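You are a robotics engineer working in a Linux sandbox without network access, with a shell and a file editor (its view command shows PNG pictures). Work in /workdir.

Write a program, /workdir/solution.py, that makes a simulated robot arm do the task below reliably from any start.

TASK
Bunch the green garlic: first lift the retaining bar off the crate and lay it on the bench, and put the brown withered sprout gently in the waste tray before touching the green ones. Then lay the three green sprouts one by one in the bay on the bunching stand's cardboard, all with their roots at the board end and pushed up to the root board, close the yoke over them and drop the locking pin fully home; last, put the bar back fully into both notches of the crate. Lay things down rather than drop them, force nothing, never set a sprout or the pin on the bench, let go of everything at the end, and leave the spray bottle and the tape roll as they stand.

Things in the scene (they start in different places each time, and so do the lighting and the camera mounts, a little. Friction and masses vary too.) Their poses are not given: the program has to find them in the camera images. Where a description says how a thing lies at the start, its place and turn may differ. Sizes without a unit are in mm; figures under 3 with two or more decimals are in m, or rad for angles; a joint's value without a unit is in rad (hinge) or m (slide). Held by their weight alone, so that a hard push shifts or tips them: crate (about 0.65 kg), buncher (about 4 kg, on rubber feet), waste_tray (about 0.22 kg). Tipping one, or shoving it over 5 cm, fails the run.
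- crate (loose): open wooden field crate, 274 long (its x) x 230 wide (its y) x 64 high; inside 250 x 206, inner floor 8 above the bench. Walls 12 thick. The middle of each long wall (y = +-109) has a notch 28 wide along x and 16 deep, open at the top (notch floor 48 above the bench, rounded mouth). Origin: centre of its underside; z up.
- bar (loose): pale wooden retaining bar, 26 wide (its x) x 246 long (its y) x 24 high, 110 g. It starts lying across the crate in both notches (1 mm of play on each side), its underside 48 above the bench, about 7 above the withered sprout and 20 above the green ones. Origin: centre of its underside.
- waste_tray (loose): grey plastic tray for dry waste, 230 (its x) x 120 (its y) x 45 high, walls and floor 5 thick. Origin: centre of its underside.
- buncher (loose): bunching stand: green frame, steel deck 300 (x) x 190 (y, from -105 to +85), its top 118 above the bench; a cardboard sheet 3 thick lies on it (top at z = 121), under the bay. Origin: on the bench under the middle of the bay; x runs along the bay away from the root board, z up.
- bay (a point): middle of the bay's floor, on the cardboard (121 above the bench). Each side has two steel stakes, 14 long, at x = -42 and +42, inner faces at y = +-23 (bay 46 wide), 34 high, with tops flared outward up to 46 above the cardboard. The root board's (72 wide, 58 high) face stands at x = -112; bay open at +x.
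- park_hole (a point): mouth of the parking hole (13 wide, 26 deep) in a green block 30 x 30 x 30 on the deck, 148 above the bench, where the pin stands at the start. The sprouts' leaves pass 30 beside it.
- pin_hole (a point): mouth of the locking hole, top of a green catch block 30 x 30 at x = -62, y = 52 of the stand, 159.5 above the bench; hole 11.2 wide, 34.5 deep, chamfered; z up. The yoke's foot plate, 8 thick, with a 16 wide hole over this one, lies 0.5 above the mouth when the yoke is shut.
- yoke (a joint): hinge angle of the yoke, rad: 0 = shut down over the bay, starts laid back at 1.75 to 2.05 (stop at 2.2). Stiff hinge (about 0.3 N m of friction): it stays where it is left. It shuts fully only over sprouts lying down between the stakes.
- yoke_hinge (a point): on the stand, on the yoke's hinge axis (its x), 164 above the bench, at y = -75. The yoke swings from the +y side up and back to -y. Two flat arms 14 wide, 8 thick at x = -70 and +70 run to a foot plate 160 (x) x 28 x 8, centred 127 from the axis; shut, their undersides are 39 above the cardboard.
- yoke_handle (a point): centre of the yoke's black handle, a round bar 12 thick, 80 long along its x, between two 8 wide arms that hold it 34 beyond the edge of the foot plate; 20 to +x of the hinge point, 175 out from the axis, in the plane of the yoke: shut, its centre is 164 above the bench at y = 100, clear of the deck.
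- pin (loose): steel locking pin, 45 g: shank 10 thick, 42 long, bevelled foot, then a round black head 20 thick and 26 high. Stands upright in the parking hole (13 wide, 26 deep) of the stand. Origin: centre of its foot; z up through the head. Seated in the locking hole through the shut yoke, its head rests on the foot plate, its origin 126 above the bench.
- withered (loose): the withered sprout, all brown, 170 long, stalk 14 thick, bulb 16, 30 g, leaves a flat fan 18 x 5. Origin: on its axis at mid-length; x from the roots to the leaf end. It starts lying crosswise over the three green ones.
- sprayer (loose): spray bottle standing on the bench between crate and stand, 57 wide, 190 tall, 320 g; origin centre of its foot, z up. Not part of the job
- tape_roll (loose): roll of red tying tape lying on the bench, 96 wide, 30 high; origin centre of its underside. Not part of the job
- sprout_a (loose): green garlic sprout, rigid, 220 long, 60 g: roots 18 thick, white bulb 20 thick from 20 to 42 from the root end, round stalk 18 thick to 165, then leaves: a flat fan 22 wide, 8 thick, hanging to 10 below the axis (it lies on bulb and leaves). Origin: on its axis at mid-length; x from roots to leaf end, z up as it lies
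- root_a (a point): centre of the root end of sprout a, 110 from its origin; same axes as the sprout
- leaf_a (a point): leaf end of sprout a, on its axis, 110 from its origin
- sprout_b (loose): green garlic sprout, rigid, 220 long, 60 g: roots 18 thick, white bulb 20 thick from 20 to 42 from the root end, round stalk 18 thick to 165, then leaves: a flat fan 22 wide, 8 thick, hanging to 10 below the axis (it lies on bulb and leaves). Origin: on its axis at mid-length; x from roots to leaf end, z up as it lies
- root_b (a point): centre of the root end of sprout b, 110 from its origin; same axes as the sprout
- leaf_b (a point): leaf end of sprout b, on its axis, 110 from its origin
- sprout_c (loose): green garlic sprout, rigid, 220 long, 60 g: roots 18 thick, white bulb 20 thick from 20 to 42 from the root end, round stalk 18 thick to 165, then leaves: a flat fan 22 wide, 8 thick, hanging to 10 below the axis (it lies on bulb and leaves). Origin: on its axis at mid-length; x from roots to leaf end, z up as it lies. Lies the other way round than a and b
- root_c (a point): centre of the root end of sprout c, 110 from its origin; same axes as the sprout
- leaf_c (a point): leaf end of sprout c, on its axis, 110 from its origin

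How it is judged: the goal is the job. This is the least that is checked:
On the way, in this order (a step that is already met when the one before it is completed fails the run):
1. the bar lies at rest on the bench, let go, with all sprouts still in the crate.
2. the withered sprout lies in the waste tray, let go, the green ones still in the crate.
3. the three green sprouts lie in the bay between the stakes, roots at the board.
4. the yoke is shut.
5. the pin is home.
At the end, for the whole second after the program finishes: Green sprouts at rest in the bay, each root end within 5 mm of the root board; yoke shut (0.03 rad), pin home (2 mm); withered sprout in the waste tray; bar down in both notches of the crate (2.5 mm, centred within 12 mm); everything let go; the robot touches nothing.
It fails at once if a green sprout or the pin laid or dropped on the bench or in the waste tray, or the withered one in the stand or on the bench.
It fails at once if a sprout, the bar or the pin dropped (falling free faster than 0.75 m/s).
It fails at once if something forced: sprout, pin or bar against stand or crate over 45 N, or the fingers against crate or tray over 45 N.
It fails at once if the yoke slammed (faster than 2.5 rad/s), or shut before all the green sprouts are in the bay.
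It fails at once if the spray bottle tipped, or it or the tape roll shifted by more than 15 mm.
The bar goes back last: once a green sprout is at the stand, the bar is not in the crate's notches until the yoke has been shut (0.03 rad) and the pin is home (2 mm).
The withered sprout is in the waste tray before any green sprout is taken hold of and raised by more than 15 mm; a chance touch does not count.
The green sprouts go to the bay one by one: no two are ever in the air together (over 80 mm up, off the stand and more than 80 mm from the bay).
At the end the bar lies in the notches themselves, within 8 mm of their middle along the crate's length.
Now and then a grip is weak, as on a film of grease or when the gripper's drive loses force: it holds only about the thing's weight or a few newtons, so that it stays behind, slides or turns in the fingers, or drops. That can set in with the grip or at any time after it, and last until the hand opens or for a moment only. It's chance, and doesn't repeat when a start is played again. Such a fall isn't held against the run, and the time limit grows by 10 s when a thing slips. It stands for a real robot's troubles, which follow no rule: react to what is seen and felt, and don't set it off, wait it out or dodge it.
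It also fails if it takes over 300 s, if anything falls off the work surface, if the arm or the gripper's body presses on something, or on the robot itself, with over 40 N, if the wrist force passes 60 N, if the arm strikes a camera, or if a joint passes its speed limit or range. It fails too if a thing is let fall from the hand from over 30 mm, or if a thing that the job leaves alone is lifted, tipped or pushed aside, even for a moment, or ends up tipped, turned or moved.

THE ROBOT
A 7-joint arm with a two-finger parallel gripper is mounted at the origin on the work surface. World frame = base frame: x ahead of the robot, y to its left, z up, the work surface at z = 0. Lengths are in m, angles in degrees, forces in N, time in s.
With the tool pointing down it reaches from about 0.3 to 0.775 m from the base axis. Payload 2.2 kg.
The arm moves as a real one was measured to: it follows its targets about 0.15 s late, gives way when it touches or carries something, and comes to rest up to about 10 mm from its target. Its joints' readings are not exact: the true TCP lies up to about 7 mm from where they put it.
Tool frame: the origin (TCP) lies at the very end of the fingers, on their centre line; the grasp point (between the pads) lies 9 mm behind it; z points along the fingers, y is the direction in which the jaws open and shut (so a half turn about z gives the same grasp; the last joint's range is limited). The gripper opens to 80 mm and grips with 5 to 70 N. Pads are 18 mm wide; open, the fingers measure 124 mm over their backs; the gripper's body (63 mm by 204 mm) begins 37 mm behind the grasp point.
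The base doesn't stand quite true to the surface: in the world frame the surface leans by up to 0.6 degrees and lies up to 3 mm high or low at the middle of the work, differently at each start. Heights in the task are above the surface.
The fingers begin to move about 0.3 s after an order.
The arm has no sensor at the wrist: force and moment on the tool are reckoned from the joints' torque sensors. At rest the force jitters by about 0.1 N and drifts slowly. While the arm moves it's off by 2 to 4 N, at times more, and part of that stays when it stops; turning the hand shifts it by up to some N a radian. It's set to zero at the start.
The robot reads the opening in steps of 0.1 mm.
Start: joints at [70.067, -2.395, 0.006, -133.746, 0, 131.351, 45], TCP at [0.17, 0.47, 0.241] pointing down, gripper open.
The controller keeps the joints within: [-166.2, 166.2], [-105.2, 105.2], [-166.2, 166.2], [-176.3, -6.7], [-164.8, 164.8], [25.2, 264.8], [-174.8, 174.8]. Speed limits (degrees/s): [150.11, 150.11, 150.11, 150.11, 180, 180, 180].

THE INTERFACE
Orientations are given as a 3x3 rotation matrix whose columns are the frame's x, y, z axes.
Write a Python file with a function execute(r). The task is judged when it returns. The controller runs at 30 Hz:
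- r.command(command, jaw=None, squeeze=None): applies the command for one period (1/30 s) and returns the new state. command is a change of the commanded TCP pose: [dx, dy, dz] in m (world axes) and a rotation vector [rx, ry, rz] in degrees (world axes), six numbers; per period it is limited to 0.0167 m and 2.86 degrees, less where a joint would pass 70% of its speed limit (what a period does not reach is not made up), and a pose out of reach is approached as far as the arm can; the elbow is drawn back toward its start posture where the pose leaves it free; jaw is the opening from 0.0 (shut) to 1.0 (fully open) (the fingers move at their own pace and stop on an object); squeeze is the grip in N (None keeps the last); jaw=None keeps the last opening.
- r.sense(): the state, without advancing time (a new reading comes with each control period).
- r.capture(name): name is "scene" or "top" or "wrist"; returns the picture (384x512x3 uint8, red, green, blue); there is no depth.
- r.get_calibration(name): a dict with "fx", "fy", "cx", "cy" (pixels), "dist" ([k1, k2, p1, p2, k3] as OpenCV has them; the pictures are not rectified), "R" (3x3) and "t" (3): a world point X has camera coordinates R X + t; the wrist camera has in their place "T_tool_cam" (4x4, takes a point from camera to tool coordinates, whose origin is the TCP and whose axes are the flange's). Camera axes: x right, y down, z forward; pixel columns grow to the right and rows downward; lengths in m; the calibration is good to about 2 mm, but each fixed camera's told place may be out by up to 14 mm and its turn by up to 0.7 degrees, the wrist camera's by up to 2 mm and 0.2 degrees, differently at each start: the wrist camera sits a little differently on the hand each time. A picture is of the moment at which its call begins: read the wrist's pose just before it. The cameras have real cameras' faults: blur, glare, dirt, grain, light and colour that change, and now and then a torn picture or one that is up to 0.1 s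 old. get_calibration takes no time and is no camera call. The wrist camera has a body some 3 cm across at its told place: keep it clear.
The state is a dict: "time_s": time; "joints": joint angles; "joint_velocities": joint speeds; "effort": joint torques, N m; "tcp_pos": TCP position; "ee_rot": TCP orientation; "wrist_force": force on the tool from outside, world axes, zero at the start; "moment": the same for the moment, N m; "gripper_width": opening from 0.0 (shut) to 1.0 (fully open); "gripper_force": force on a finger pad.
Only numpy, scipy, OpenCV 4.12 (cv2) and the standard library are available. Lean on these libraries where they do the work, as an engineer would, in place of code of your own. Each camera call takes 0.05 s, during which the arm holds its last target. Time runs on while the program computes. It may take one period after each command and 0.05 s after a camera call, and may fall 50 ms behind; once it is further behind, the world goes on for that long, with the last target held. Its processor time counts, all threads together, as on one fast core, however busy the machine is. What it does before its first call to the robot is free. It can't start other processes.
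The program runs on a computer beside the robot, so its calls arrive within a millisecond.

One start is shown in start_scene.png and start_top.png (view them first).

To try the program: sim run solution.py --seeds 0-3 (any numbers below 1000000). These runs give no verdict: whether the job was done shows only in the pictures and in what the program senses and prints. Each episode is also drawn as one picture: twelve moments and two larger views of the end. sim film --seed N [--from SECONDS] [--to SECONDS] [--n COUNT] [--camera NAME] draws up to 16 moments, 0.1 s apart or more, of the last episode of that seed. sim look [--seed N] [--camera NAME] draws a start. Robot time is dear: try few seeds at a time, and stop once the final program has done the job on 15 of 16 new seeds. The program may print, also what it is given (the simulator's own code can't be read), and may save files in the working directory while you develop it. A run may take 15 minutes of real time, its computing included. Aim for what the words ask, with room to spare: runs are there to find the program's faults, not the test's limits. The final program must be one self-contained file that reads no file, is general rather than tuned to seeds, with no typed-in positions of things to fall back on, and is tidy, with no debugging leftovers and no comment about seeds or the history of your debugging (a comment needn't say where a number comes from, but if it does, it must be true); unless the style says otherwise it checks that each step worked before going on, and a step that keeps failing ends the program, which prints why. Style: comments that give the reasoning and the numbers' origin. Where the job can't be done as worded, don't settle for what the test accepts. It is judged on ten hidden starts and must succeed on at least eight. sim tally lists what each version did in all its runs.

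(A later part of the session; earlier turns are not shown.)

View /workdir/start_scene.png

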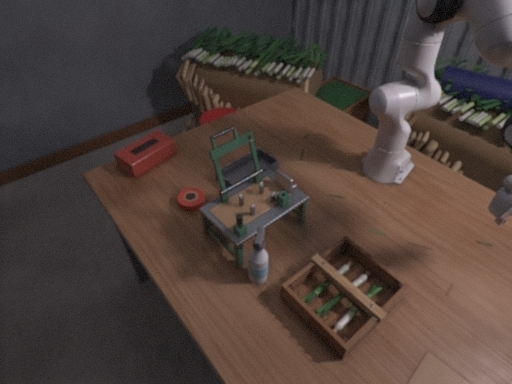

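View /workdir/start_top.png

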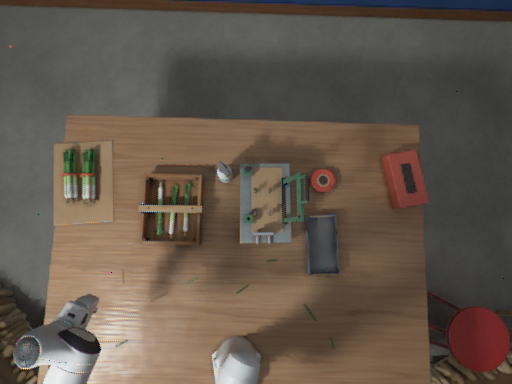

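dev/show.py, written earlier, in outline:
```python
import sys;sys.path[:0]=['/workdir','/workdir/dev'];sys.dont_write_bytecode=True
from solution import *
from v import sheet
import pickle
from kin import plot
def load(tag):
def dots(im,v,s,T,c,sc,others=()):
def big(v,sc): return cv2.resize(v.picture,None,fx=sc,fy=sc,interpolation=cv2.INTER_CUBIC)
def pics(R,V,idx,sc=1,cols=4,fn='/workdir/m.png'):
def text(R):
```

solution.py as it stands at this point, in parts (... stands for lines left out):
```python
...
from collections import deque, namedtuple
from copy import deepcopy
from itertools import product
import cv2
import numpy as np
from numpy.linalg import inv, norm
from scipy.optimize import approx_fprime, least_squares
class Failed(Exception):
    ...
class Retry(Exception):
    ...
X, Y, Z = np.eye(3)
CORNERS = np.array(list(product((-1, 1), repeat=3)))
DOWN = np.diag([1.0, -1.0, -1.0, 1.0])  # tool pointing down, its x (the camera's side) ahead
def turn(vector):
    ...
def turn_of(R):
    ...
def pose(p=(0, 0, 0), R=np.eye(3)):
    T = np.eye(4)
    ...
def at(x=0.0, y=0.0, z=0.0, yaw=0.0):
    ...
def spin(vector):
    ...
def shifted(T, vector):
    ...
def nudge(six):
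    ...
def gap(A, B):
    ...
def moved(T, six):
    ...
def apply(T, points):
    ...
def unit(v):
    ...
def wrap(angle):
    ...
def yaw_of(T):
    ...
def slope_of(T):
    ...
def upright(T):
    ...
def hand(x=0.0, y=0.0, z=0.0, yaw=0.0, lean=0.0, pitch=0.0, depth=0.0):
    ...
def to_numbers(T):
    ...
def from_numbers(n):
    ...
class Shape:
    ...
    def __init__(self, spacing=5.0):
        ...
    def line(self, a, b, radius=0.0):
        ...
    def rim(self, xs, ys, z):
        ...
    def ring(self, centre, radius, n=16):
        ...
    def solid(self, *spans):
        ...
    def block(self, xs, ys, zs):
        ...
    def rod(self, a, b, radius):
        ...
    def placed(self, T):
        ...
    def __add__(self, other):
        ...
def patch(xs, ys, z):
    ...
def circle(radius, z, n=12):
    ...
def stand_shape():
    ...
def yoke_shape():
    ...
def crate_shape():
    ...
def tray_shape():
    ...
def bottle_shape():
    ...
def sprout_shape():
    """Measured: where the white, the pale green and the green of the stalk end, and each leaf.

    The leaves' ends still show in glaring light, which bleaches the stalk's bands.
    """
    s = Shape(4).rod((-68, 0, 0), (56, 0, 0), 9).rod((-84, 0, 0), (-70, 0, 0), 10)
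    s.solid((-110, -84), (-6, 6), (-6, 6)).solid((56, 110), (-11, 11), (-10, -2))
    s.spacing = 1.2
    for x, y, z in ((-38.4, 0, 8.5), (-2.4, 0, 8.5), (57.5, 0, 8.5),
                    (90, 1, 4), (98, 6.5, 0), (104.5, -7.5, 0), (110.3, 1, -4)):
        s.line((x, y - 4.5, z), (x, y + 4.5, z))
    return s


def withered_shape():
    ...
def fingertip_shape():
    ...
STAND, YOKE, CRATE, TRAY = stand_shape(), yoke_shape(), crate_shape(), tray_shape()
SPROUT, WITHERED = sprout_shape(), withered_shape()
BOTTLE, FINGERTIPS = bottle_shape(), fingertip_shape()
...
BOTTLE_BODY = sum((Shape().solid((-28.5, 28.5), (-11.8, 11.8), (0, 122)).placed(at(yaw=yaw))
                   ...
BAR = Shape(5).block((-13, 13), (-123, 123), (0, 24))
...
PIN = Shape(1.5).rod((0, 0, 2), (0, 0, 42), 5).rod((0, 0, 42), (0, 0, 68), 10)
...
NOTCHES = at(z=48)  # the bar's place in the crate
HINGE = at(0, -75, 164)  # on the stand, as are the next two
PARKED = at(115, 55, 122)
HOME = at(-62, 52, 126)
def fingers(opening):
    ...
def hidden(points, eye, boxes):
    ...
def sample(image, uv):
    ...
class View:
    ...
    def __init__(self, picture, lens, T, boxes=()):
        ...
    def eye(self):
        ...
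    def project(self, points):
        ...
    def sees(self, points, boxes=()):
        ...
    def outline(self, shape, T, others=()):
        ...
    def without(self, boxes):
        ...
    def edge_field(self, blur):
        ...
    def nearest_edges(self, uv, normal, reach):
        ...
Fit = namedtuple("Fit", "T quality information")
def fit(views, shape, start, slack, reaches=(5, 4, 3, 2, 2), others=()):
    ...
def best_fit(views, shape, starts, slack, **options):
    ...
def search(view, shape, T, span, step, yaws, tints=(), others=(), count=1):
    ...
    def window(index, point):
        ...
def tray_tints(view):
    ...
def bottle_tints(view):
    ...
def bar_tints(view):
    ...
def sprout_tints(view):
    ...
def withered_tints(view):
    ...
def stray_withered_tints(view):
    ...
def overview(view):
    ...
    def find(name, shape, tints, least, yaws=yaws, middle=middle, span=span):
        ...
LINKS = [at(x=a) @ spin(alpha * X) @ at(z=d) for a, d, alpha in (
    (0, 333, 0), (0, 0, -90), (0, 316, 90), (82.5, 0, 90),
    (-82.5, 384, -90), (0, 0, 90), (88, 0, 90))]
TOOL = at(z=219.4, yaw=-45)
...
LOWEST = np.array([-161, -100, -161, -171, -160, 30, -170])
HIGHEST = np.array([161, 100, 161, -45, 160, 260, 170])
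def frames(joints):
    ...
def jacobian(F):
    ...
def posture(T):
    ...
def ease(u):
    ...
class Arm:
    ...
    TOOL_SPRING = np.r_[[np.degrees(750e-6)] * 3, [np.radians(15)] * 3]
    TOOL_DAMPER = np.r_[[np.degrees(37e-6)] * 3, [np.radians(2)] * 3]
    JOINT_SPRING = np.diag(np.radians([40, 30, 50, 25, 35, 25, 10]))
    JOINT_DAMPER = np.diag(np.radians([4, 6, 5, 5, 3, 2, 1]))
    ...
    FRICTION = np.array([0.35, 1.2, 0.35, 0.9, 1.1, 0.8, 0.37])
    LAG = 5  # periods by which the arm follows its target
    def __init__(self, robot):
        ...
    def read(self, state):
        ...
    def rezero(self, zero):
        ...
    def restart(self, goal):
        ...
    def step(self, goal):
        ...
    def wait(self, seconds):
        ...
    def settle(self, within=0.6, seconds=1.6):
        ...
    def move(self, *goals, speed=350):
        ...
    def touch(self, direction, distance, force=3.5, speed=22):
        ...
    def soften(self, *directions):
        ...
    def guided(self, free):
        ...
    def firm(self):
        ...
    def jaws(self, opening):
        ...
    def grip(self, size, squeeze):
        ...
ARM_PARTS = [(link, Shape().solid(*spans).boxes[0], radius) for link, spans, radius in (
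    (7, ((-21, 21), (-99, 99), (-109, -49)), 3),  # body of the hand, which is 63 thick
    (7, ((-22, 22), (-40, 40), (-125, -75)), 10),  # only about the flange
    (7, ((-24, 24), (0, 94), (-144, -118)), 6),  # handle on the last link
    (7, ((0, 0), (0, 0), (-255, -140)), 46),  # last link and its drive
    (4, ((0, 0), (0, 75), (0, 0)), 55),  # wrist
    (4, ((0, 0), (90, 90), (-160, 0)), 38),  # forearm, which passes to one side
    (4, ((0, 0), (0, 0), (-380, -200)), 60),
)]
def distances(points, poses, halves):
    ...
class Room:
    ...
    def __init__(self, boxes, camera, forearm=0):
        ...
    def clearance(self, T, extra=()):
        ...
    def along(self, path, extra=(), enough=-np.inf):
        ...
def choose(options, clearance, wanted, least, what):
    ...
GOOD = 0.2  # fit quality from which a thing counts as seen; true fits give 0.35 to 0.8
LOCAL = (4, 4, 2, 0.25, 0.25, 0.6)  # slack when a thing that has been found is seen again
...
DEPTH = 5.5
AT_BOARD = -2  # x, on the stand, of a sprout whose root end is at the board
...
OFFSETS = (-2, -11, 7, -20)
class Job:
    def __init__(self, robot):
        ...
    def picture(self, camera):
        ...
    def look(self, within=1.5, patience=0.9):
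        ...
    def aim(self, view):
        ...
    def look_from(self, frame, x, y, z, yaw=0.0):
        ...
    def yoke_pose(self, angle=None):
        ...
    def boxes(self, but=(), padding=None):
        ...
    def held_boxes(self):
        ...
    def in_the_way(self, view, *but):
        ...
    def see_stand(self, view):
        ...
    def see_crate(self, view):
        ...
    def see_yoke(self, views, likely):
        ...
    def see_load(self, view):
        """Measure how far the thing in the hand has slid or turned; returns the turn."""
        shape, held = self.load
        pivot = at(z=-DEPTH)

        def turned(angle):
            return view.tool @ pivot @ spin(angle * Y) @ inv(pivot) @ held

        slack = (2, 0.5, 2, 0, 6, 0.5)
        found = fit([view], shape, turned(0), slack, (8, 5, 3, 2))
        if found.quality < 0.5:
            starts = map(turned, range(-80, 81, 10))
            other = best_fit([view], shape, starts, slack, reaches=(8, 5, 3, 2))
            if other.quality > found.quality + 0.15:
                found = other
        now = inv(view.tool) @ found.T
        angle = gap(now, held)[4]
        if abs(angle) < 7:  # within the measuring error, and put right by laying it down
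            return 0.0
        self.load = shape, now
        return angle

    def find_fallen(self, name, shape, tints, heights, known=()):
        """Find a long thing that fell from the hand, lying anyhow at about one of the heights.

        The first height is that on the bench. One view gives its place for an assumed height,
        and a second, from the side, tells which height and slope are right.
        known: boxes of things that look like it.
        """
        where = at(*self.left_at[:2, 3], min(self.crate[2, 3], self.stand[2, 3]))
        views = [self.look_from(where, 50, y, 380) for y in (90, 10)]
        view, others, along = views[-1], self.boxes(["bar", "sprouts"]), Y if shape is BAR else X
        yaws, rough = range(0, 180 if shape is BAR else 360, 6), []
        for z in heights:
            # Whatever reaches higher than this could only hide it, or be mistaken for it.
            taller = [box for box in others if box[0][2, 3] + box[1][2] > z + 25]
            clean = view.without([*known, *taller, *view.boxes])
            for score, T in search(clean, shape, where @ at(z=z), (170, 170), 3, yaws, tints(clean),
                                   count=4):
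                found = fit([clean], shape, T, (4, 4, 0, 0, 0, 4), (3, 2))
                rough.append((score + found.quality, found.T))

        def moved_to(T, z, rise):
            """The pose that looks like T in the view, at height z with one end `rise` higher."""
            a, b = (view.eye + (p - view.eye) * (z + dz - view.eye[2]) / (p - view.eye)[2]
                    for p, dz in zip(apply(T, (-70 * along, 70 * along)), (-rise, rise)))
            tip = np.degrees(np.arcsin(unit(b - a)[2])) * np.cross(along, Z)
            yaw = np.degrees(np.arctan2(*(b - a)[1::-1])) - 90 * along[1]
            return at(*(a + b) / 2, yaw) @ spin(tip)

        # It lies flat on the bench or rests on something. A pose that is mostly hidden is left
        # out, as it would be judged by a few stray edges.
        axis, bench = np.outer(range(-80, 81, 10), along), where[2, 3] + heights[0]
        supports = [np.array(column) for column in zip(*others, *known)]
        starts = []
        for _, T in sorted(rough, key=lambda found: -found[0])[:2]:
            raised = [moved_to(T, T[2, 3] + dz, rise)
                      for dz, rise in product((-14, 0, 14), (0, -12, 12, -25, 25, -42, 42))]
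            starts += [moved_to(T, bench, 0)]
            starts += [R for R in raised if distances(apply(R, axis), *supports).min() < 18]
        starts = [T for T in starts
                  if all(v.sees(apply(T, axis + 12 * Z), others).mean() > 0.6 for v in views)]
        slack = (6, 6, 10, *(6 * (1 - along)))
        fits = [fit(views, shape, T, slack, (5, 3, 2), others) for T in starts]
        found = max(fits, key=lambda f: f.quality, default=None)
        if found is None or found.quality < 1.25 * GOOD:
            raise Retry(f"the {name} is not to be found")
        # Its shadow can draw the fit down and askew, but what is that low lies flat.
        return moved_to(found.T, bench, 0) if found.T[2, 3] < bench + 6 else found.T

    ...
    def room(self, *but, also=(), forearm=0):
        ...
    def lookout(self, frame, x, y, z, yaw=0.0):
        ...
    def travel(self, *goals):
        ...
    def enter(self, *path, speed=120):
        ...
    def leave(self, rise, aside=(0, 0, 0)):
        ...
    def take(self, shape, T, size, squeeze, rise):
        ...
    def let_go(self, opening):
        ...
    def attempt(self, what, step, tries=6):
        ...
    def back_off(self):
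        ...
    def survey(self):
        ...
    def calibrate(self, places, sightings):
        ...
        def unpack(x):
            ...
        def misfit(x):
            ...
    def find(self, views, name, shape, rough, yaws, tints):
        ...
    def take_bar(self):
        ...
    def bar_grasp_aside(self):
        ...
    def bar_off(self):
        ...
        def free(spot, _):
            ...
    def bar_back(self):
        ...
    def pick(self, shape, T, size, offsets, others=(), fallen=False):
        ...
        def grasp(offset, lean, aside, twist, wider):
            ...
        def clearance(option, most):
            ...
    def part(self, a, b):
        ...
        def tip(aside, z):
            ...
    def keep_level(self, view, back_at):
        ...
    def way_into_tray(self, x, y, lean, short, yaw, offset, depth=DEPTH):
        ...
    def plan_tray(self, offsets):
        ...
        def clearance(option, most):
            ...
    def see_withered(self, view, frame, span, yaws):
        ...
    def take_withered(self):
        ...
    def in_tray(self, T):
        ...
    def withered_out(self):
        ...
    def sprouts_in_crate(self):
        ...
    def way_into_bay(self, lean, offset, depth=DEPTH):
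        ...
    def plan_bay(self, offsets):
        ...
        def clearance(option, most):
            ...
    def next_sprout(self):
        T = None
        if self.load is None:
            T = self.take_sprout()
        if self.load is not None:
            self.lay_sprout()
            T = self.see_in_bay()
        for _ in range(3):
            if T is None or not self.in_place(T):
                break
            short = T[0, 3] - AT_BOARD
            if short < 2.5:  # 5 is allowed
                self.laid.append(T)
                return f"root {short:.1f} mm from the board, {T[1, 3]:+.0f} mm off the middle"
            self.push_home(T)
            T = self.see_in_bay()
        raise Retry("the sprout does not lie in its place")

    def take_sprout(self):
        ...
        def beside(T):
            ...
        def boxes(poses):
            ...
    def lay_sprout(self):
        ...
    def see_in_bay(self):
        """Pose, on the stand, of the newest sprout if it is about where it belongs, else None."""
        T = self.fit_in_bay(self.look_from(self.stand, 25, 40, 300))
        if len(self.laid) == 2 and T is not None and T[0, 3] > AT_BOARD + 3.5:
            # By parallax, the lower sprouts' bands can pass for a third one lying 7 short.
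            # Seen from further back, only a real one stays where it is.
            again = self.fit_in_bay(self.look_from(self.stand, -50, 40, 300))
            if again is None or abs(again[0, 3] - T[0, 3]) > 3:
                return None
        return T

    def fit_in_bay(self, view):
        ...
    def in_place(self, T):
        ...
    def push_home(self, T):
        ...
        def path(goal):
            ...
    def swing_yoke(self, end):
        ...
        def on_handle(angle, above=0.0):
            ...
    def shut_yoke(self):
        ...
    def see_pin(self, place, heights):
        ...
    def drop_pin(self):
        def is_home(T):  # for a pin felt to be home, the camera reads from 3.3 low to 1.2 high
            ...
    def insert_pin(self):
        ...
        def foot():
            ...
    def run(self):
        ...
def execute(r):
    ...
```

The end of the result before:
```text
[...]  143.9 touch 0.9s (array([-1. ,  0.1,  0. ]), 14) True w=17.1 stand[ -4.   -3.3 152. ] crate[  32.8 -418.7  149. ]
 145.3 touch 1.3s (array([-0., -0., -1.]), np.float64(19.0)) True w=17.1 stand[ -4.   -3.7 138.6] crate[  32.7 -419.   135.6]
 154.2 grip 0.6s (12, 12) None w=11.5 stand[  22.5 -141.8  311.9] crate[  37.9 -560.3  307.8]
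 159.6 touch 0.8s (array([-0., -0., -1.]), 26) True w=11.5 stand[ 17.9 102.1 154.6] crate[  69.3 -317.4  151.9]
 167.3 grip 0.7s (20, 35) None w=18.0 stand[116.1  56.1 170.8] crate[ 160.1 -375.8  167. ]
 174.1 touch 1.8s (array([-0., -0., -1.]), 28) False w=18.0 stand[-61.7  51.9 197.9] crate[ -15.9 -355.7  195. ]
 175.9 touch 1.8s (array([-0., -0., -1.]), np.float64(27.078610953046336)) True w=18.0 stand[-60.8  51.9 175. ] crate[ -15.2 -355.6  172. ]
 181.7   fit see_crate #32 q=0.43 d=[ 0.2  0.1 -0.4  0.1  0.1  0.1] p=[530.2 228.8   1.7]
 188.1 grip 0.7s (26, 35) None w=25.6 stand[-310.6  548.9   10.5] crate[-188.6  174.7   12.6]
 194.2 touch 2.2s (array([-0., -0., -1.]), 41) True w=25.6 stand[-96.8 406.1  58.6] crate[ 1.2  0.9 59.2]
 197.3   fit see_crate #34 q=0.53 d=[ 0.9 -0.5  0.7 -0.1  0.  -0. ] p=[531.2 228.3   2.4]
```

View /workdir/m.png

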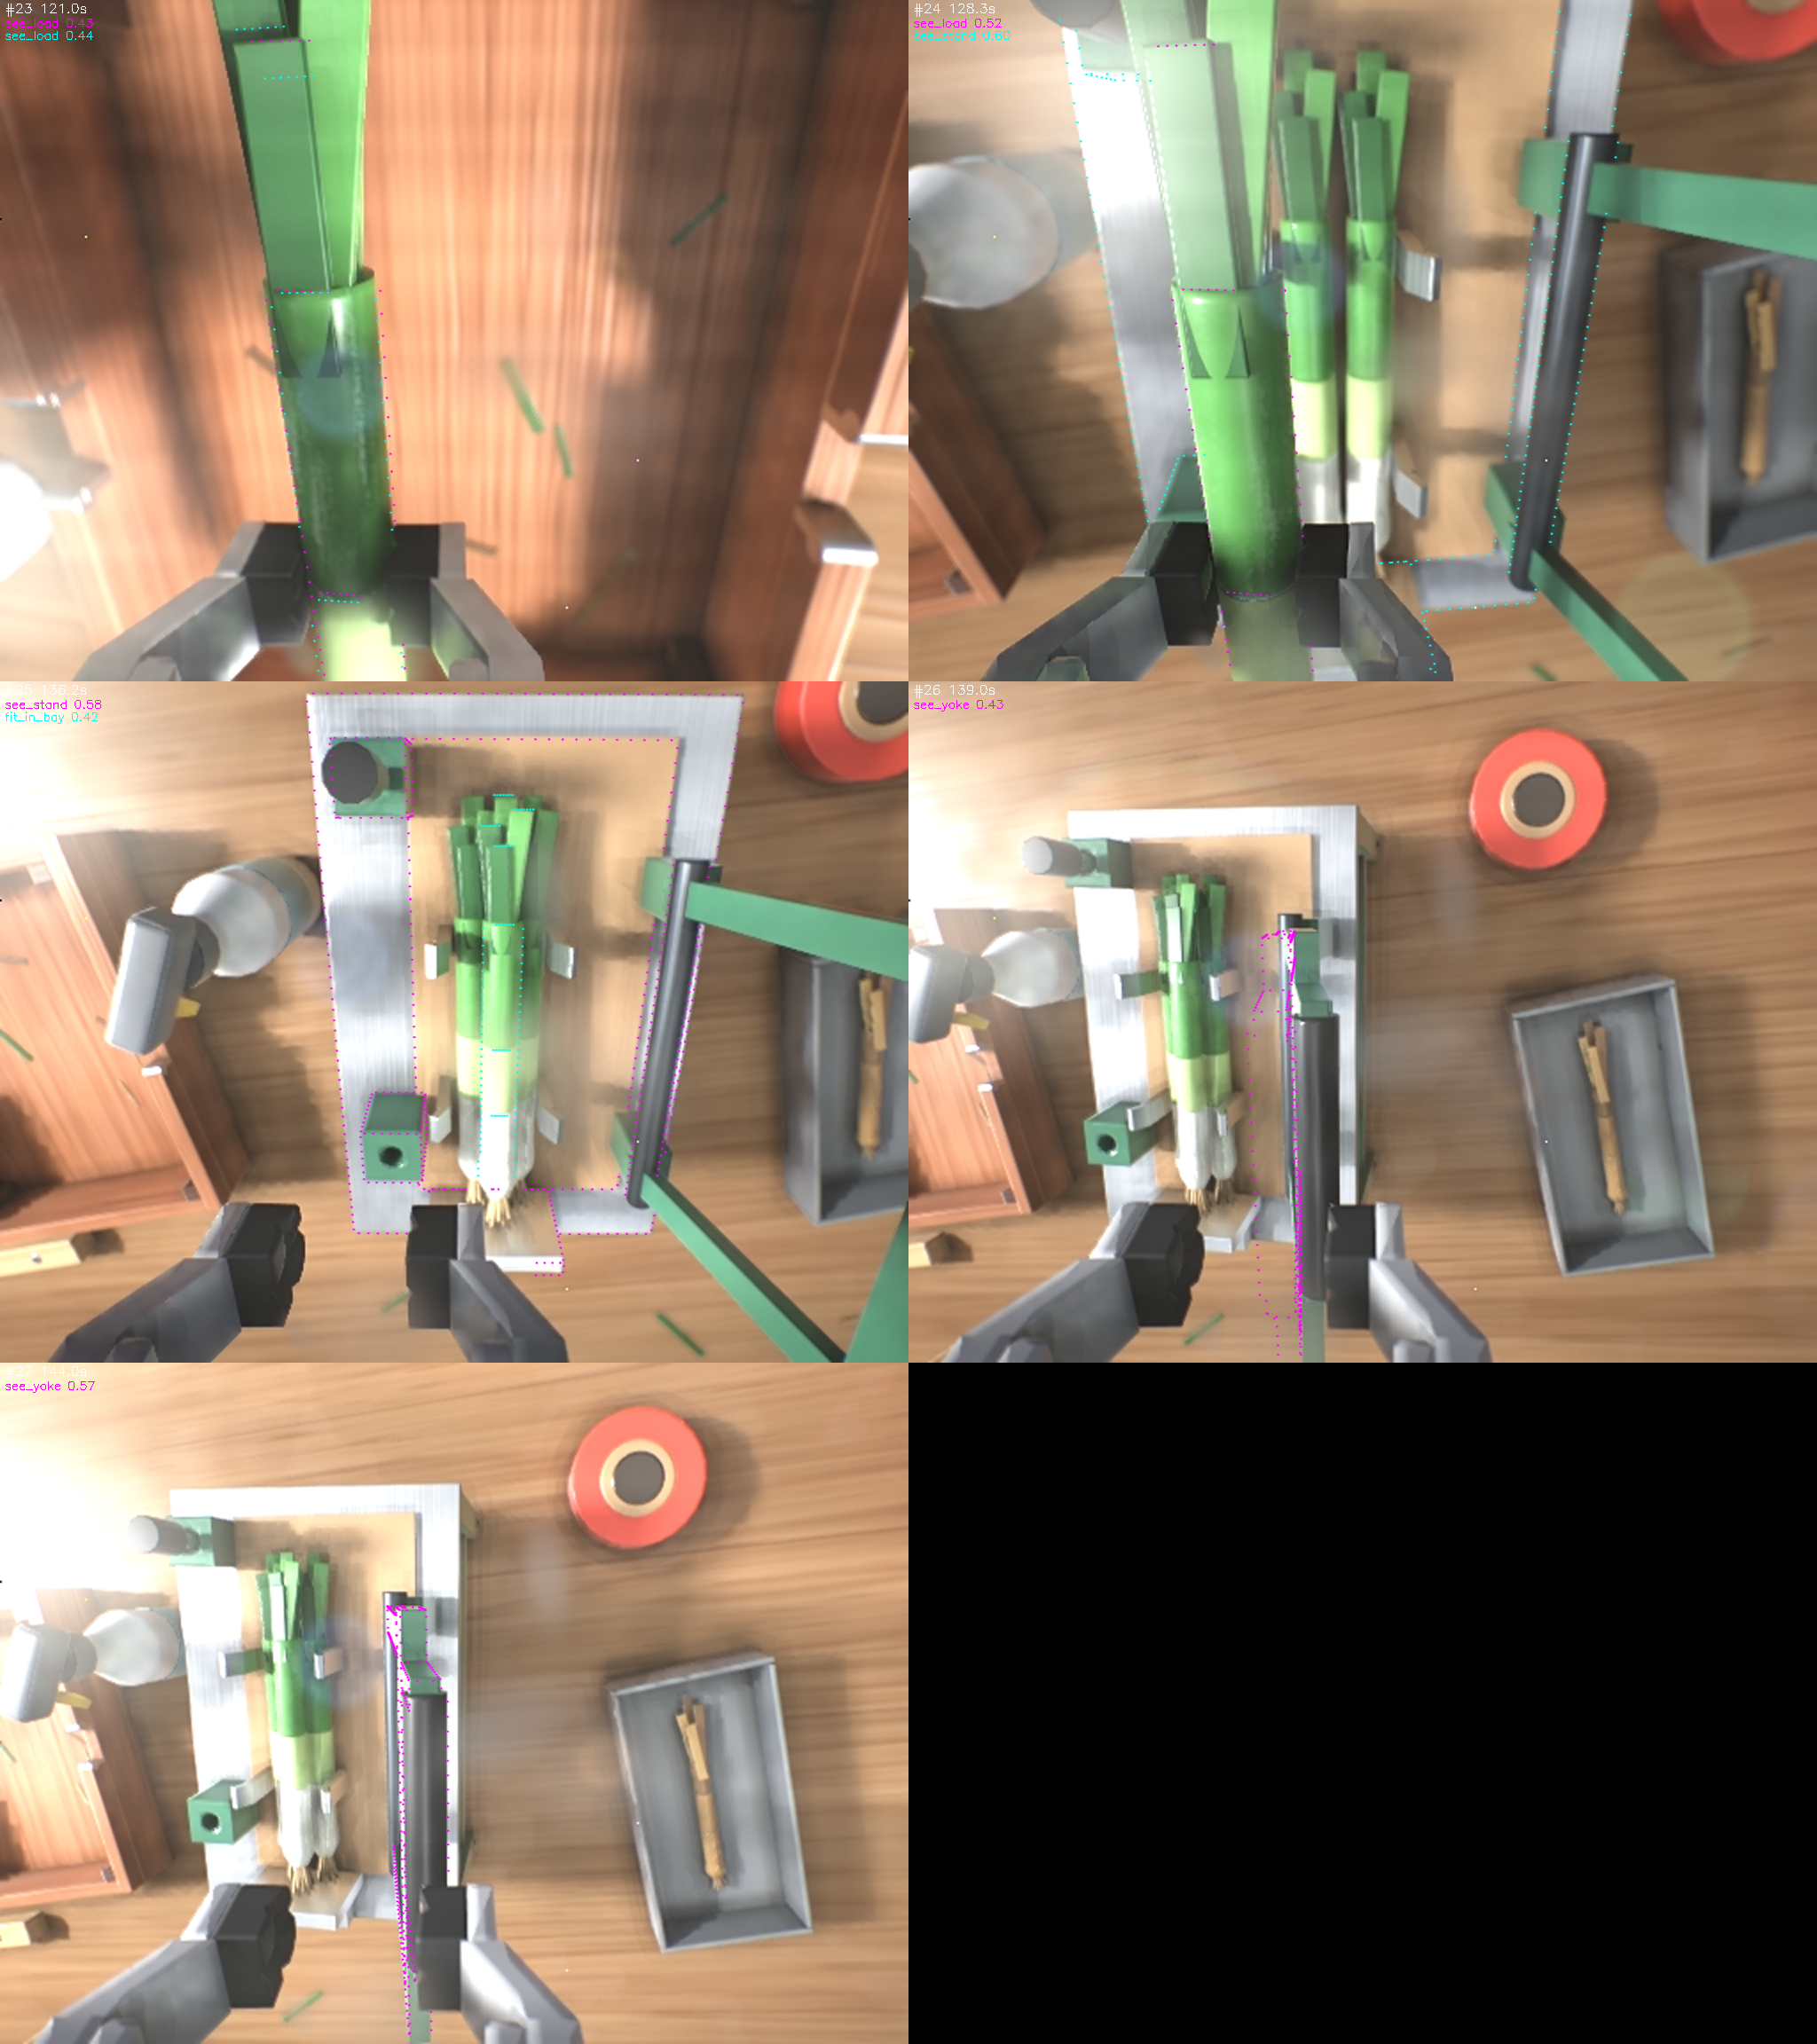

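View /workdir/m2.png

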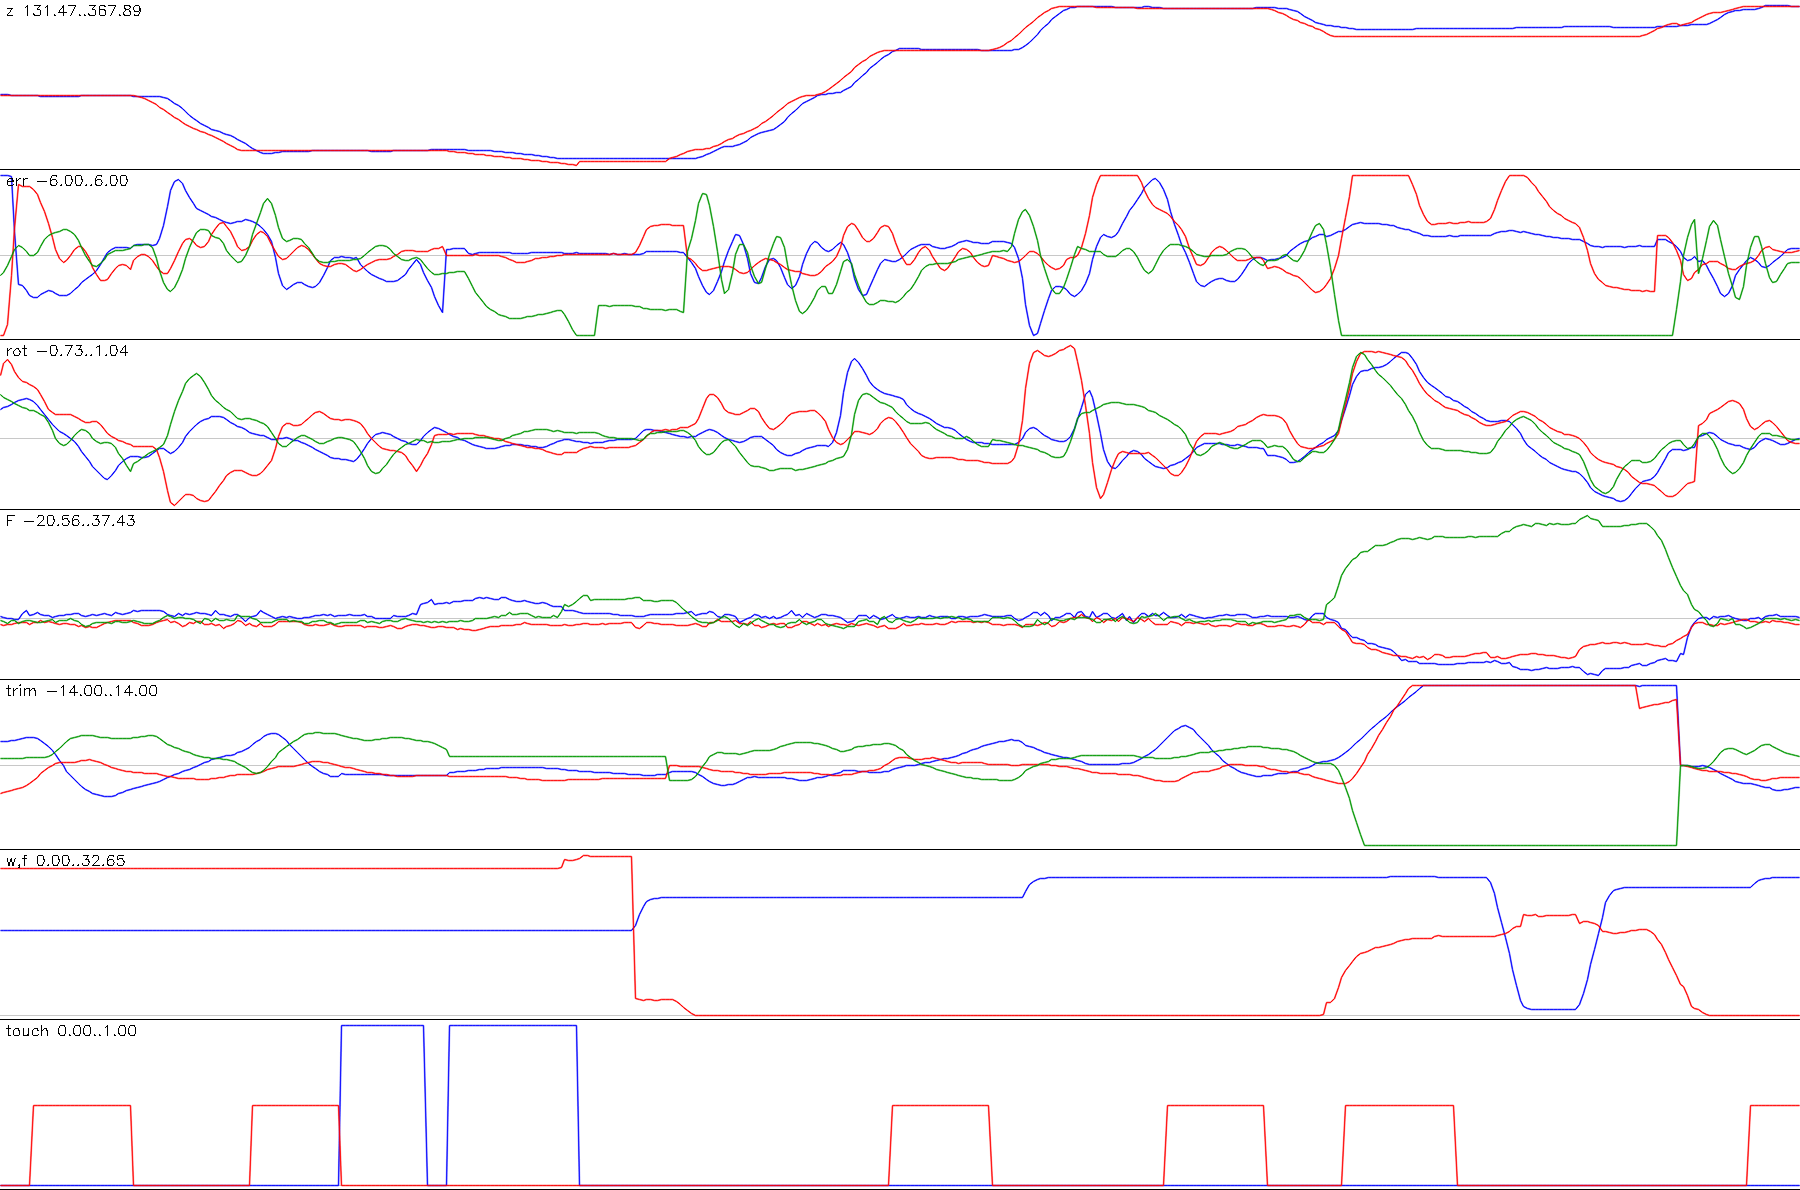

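```bash
cd /workdir/dev && cat > q15.py <<'E'
from show import *
import glob
D=range(-12,13,2)
for f in sorted(glob.glob('d/r_*.pkl')):
    tag=f[4:-4];R,V=load(tag)
    for x in R['fits']:
        if x[8]!='sprouts_in_crate' or x[6]<.4:continue
        v=V[x[0][0]];ti=sprout_tints(v)
        s=np.array([search(v,SPROUT,x[5]@at(d),(0,2),2,[0],ti)[0][0] for d in D]);q=np.array([(lambda f:f.quality*(abs((inv(x[5])@f.T)[0,3])>3))(fit([v],SPROUT,x[5]@at(d),(2,2,.4,0,.3,2),(4,3,2),x[7])) for d in D])
        far=np.abs(D)>=6;m=s[~far].max()-s[far].max();q0=fit([v],SPROUT,x[5],(2,2,.4,0,.3,2),(4,3,2),x[7]).quality
        if m<.06 or tag=='13845':print(tag,x[0][0],'rev' if abs(yaw_of(x[5]))>90 else '   ',f'score margin {m:.3f} quality margin {q0-q.max():.3f}',(100*(s-s.max())).round())
E
python3 q15.py; python3 show.py 13845 P 22 18
```

View /workdir/m.png

```text
13845 14     score margin 0.290 quality margin 0.225 [-37. -38. -36. -32. -26. -10.   0. -10. -24. -29. -31. -35. -38.]
13845 14     score margin 0.274 quality margin 0.174 [-28. -30. -29. -27. -20.  -8.   0. -10. -24. -30. -31. -32. -32.]
13845 14 rev score margin 0.115 quality margin 0.062 [-24. -23. -19. -12.  -6.   0.  -0.  -7. -14. -17. -18. -20. -22.]
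13845 18     score margin 0.284 quality margin 0.222 [-36. -37. -34. -30. -23.  -8.   0. -10. -23. -28. -31. -34. -38.]
13845 18 rev score margin 0.137 quality margin 0.083 [-27. -25. -21. -14.  -7.   0.  -0.  -7. -14. -18. -19. -21. -23.]
13845 22 rev score margin 0.112 quality margin 0.063 [-16. -17. -15. -12.  -7.  -2.   0.  -4. -10. -13. -12. -11. -13.]
```

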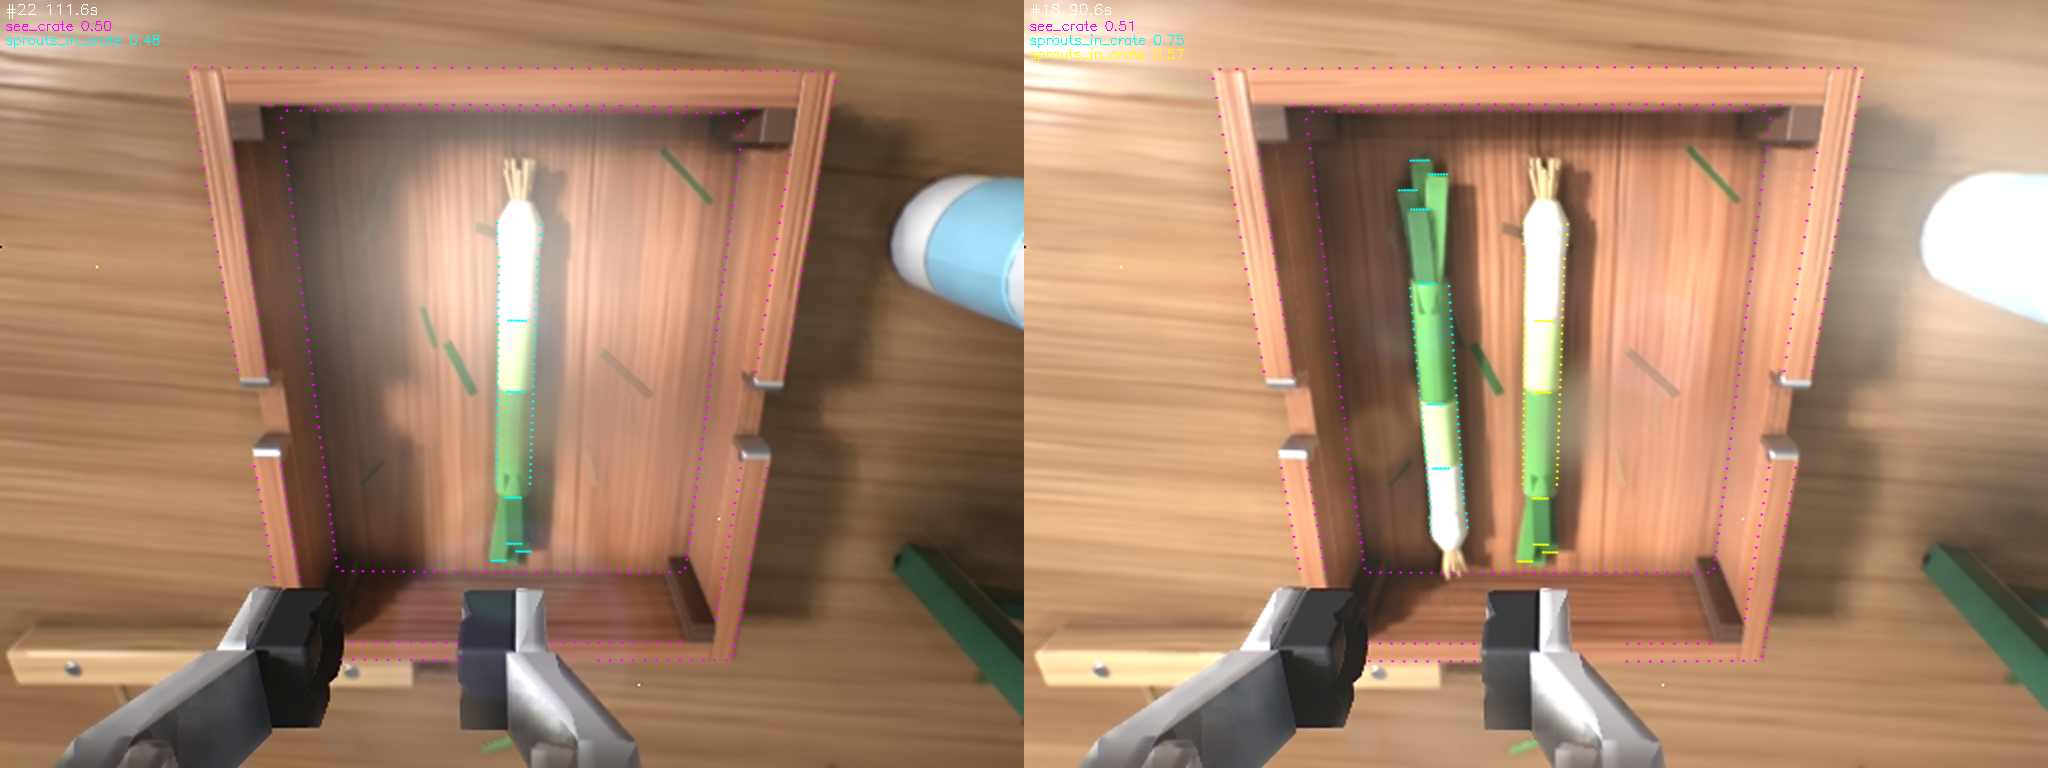

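```bash
cd /workdir && cp solution.py dev/v9.py && cat > dev/e22.py <<'E'
exec(open('dev/ed.py').read())
rep('''        s.line((x, y - 4.5, z), (x, y + 4.5, z))
    return s
''','''        s.line((x, y - 4.5, z), (x, y + 4.5, z))
    return s.line((-92, -3, 1), (-84, -8.5, 1)).line((-92, 3, 1), (-84, 8.5, 1))
''')
rep("s.solid((-110, -84), (-6, 6), (-6, 6))","s.solid((-110, -84), (-6, 6), (-6, 0))")
rep("Measured: where the white, the pale green and the green of the stalk end, and each leaf.\n\n    The leaves' ends still show","Measured: the ends of the stalk's three colours and of each leaf, and the bulb's taper.\n\n    The leaves and the bulb still show")
between("        slack = (2, 0.5, 2, 0, 6, 0.5)","    def find_fallen",'''        def best(starts):
            return best_fit([view], shape, starts, (2, 0.5, 2, 0, 6, 0.5), reaches=(8, 5, 3, 2))

        # As it was gripped, or else slid along (or gripped at another place than meant), or turned.
        found = best([turned(0)])
        if shape is SPROUT:
            other = best(turned(0) @ at(x) for x in range(-15, 16, 3))
            found = other if other.quality > found.quality + 0.06 else found
        if found.quality < 0.5:
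            other = best(map(turned, range(-80, 81, 10)))
            found = other if other.quality > found.quality + 0.15 else found
        now = inv(view.tool) @ found.T
        slide, *_, angle, _ = gap(now, held)
        # Smaller figures are within the measuring error, and put right by laying it down.
        if abs(angle) > 7:
            self.load = shape, now
            return angle
        if shape is SPROUT and abs(slide) > 3:
            self.load = shape, shifted(held, slide * X)
        return 0.0

''')
save()
E
python3 dev/e22.py; cd dev; sed -i "s/if m<.06 or tag=='13845'/if m<.15/" q15.py; python3 q15.py; cat > q16.py <<'E'
from show import *
import glob,time,v9
res=[];dx=[]
for f in sorted(glob.glob('d/r_*.pkl')):
    tag=f[4:-4];R,V=load(tag);seen=set()
    for x in R['fits']:
        v=V[x[0][0]]
        if x[8] in('sprouts_in_crate','fit_in_bay','see_in_bay') and x[6]>.4:
            a=v9.fit([v],v9.SPROUT,x[5],(2,2,.4,0,.3,2),(4,3,2),x[7]);b=fit([v],SPROUT,x[5],(2,2,.4,0,.3,2),(4,3,2),x[7]);dx.append(((inv(a.T)@b.T)[0,3],b.quality-a.quality,b.quality))
        if x[8]!='see_load' or x[0][0] in seen or len(x[3])!=4 or x[6]<.2:continue
        seen.add(x[0][0]);held=inv(v.tool)@x[4];o=[]
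        for d in(0,-9,9,5):
            j=Job.__new__(Job);j.load=SPROUT,shifted(held,d*X);t=time.process_time();a=j.see_load(v);o+=[j.load[1][0,3]-held[0,3],a]
        res.append(o)
        if np.abs(o).max()>2.5:print(tag,x[0][0],np.array(o),round(time.process_time()-t,2))
res=np.array(res);print(len(res),np.percentile(np.abs(res[:,::2]),[50,90],axis=0));print(np.percentile(dx,[0,5,50,95,100],axis=0).round(2).tolist())
E
python3 q16.py
```

```text
13845 14 rev score margin 0.134 quality margin 0.083 [-28. -27. -22. -13.  -6.   0.  -0.  -7. -15. -20. -22. -24. -26.]
13845 22 rev score margin 0.145 quality margin 0.126 [-20. -21. -19. -14.  -9.  -3.   0.  -4. -11. -16. -16. -16. -18.]
30955 15 rev score margin 0.137 quality margin 0.060 [-31. -29. -21. -14.  -6.  -0.   0.  -5. -14. -19. -24. -25. -24.]
30955 16 rev score margin 0.132 quality margin 0.009 [-28. -26. -23. -13.  -8.  -2.   0.  -4. -11. -19. -25. -28. -29.]
30955 20 rev score margin 0.105 quality margin 0.017 [-28. -25. -21. -10.  -6.  -2.   0.  -2.  -9. -16. -23. -28. -29.]
30955 21 rev score margin 0.124 quality margin 0.052 [-28. -24. -18. -14.  -9.  -5.   0.  -3. -10. -12. -18. -23. -25.]
37981 14 rev score margin 0.141 quality margin 0.050 [-23. -24. -20. -14. -10.  -3.   0.  -7. -16. -19. -20. -20. -20.]
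37981 18 rev score margin 0.146 quality margin 0.078 [-23. -22. -19. -15. -10.  -2.   0.  -8. -15. -19. -20. -20. -20.]
3838 14 rev score margin 0.131 quality margin 0.049 [-26. -25. -22. -13.  -7.  -3.   0.  -4. -12. -19. -20. -21. -24.]
3838 18 rev score margin 0.138 quality margin 0.026 [-30. -29. -24. -14.  -9.  -3.   0.  -6. -16. -21. -22. -24. -28.]
3838 22 rev score margin 0.134 quality margin 0.051 [-28. -27. -23. -13.  -7.  -2.   0.  -4. -16. -21. -21. -22. -27.]
5833 14 rev score margin 0.074 quality margin 0.047 [-30. -25. -16.  -7.  -3.  -1.   0.  -6. -15. -16. -14. -13. -16.]
62333 14 rev score margin 0.121 quality margin 0.089 [-21. -22. -20. -12.  -6.  -0.   0.  -5. -14. -20. -22. -22. -22.]
62333 19 rev score margin 0.120 quality margin 0.080 [-21. -23. -21. -12.  -6.  -1.   0.  -6. -15. -22. -24. -24. -24.]
13715 32 [ 0.   0.  -0.9  0.   9.   0.   0.   0. ] 0.05
13715 35 [ 0.   0.  -1.9  0.   9.   0.   5.   0. ] 0.12
13715 36 [ 0.   0.  -2.1  0.   9.   0.   5.   0. ] 0.13
13845 16 [ 9.1  0.  -2.9  0.   9.   0.   9.3  0. ] 0.05
13845 23 [-4.1  0.  -4.1  0.  -4.1  0.  -4.1  0. ] 0.05
13845 24 [0.  0.  0.9 0.  9.  0.  5.  0. ] 0.12
28566 21 [ 0.   0.  -1.6  0.   9.   0.  -0.1  0. ] 0.05
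30955 17 [ 9.   0.   7.   0.   9.   0.  -2.6  0. ] 0.05
30955 18 [-3.6  0.  -3.6  0.  -3.6  0.  -3.5  0. ] 0.05
30955 22 [ 0.   0.  -2.7  0.  -2.7  0.  -1.1  0. ] 0.05
30955 26 [0.  0.  0.1 0.  9.  0.  1.5 0. ] 0.11
35311 18 [ 0.   0.  -1.9  0.   9.   0.   5.   0. ] 0.05
35311 27 [ 0.   0.  -2.3  0.   9.   0.   1.4  0. ] 0.05
35311 28 [ 0.   0.   0.6  0.   9.   0.  14.   0. ] 0.05
35311 31 [ 0.   0.  -0.3  0.   9.   0.   5.   0. ] 0.05
35311 32 [0. 0. 2. 0. 2. 0. 5. 0.] 0.12
37981 15 [6.9 0.  3.  0.  9.  0.  5.  0. ] 0.05
37981 16 [ 0.   0.  -1.7  0.   9.   0.  -0.9  0. ] 0.05
37981 20 [ 0.   0.  -0.3  0.   9.   0.   0.6  0. ] 0.12
37981 23 [ 0.   0.  -0.3  0.  -0.3  0.  -5.7  0. ] 0.12
3838 15 [-4.3  0.  -4.3  0.  -4.3  0.   5.   0. ] 0.12
3838 16 [-4.3  0.  -4.3  0.   9.   0.   5.   0. ] 0.05
3838 23 [0.  0.  0.3 0.  9.  0.  0.4 0. ] 0.05
3838 24 [ 0.   0.  -0.6  0.   9.   0.   0.1  0. ] 0.05
45986 15 [ 0.   0.  -1.5  0.   9.   0.   5.   0. ] 0.05
45986 16 [ 0.  0. -9.  0.  9.  0.  5.  0.] 0.05
45986 19 [0.  0.  0.1 0.  9.  0.  5.  0. ] 0.05
45986 20 [ 0.   0.  -1.2  0.  -1.2  0.   5.   0. ] 0.05
45986 23 [ 12.  -12.1  -8.1 -12.3   9.  -12.3   5.7 -11.8] 0.12
45986 26 [ 0.   0.  -9.   0.   9.   0.  -1.2  0. ] 0.12
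48007 17 [ 0.   0.  -1.1  0.   9.   0.  -1.   0. ] 0.05
48007 21 [ 0.   0.  -2.3  0.  -2.3  0.   5.   0. ] 0.12
48007 26 [ 0.   0.  -0.3  0.   9.   0.   1.4  0. ] 0.05
5833 15 [0.  0.  0.5 0.  9.  0.  0.5 0. ] 0.05
5833 20 [ 0.   0.  -1.4  0.   6.   0.  -1.1  0. ] 0.05
5833 21 [ 0.   0.  -2.5  0.   9.   0.  -1.5  0. ] 0.12
5833 24 [ 0.   0.  -1.3  0.   9.   0.   5.   0. ] 0.05
62333 20 [0.  0.  6.8 0.  9.  0.  5.  0. ] 0.05
62333 24 [0.  0.  8.1 0.  9.  0.  5.  0. ] 0.05
62333 25 [ 0.   0.  -3.6  0.   9.   0.   5.   0. ] 0.12
69853 15 [0. 0. 7. 0. 9. 0. 5. 0.] 0.12
69853 16 [ 0.   0.  -0.4  0.   9.   0.   5.   0. ] 0.12
69853 20 [ 0.   0.  -9.   0.  -2.5  0.   5.   0. ] 0.12
69853 23 [ 0.   0.  -1.6  0.   9.   0.  -2.   0. ] 0.12
69853 24 [9.  0.  1.4 0.  9.  0.  5.  0. ] 0.12
8106 15 [0.  0.  1.3 0.  9.  0.  0.4 0. ] 0.05
8106 16 [ 0.   0.   1.1  0.   9.   0.  -0.1  0. ] 0.05
8106 20 [ 0.   0.  -2.7  0.  -2.7  0.  -2.8  0. ] 0.05
8106 24 [0.  0.  1.7 0.  1.7 0.  5.  0. ] 0.12
79 [[0.  1.4 4.1 1.5]
 [3.7 4.8 9.  5. ]]
[[-2.18, -0.08, 0.36], [-0.44, -0.07, 0.43], [-0.06, -0.05, 0.59], [-0.02, -0.02, 0.69], [-0.01, 0.01, 0.73]]
```

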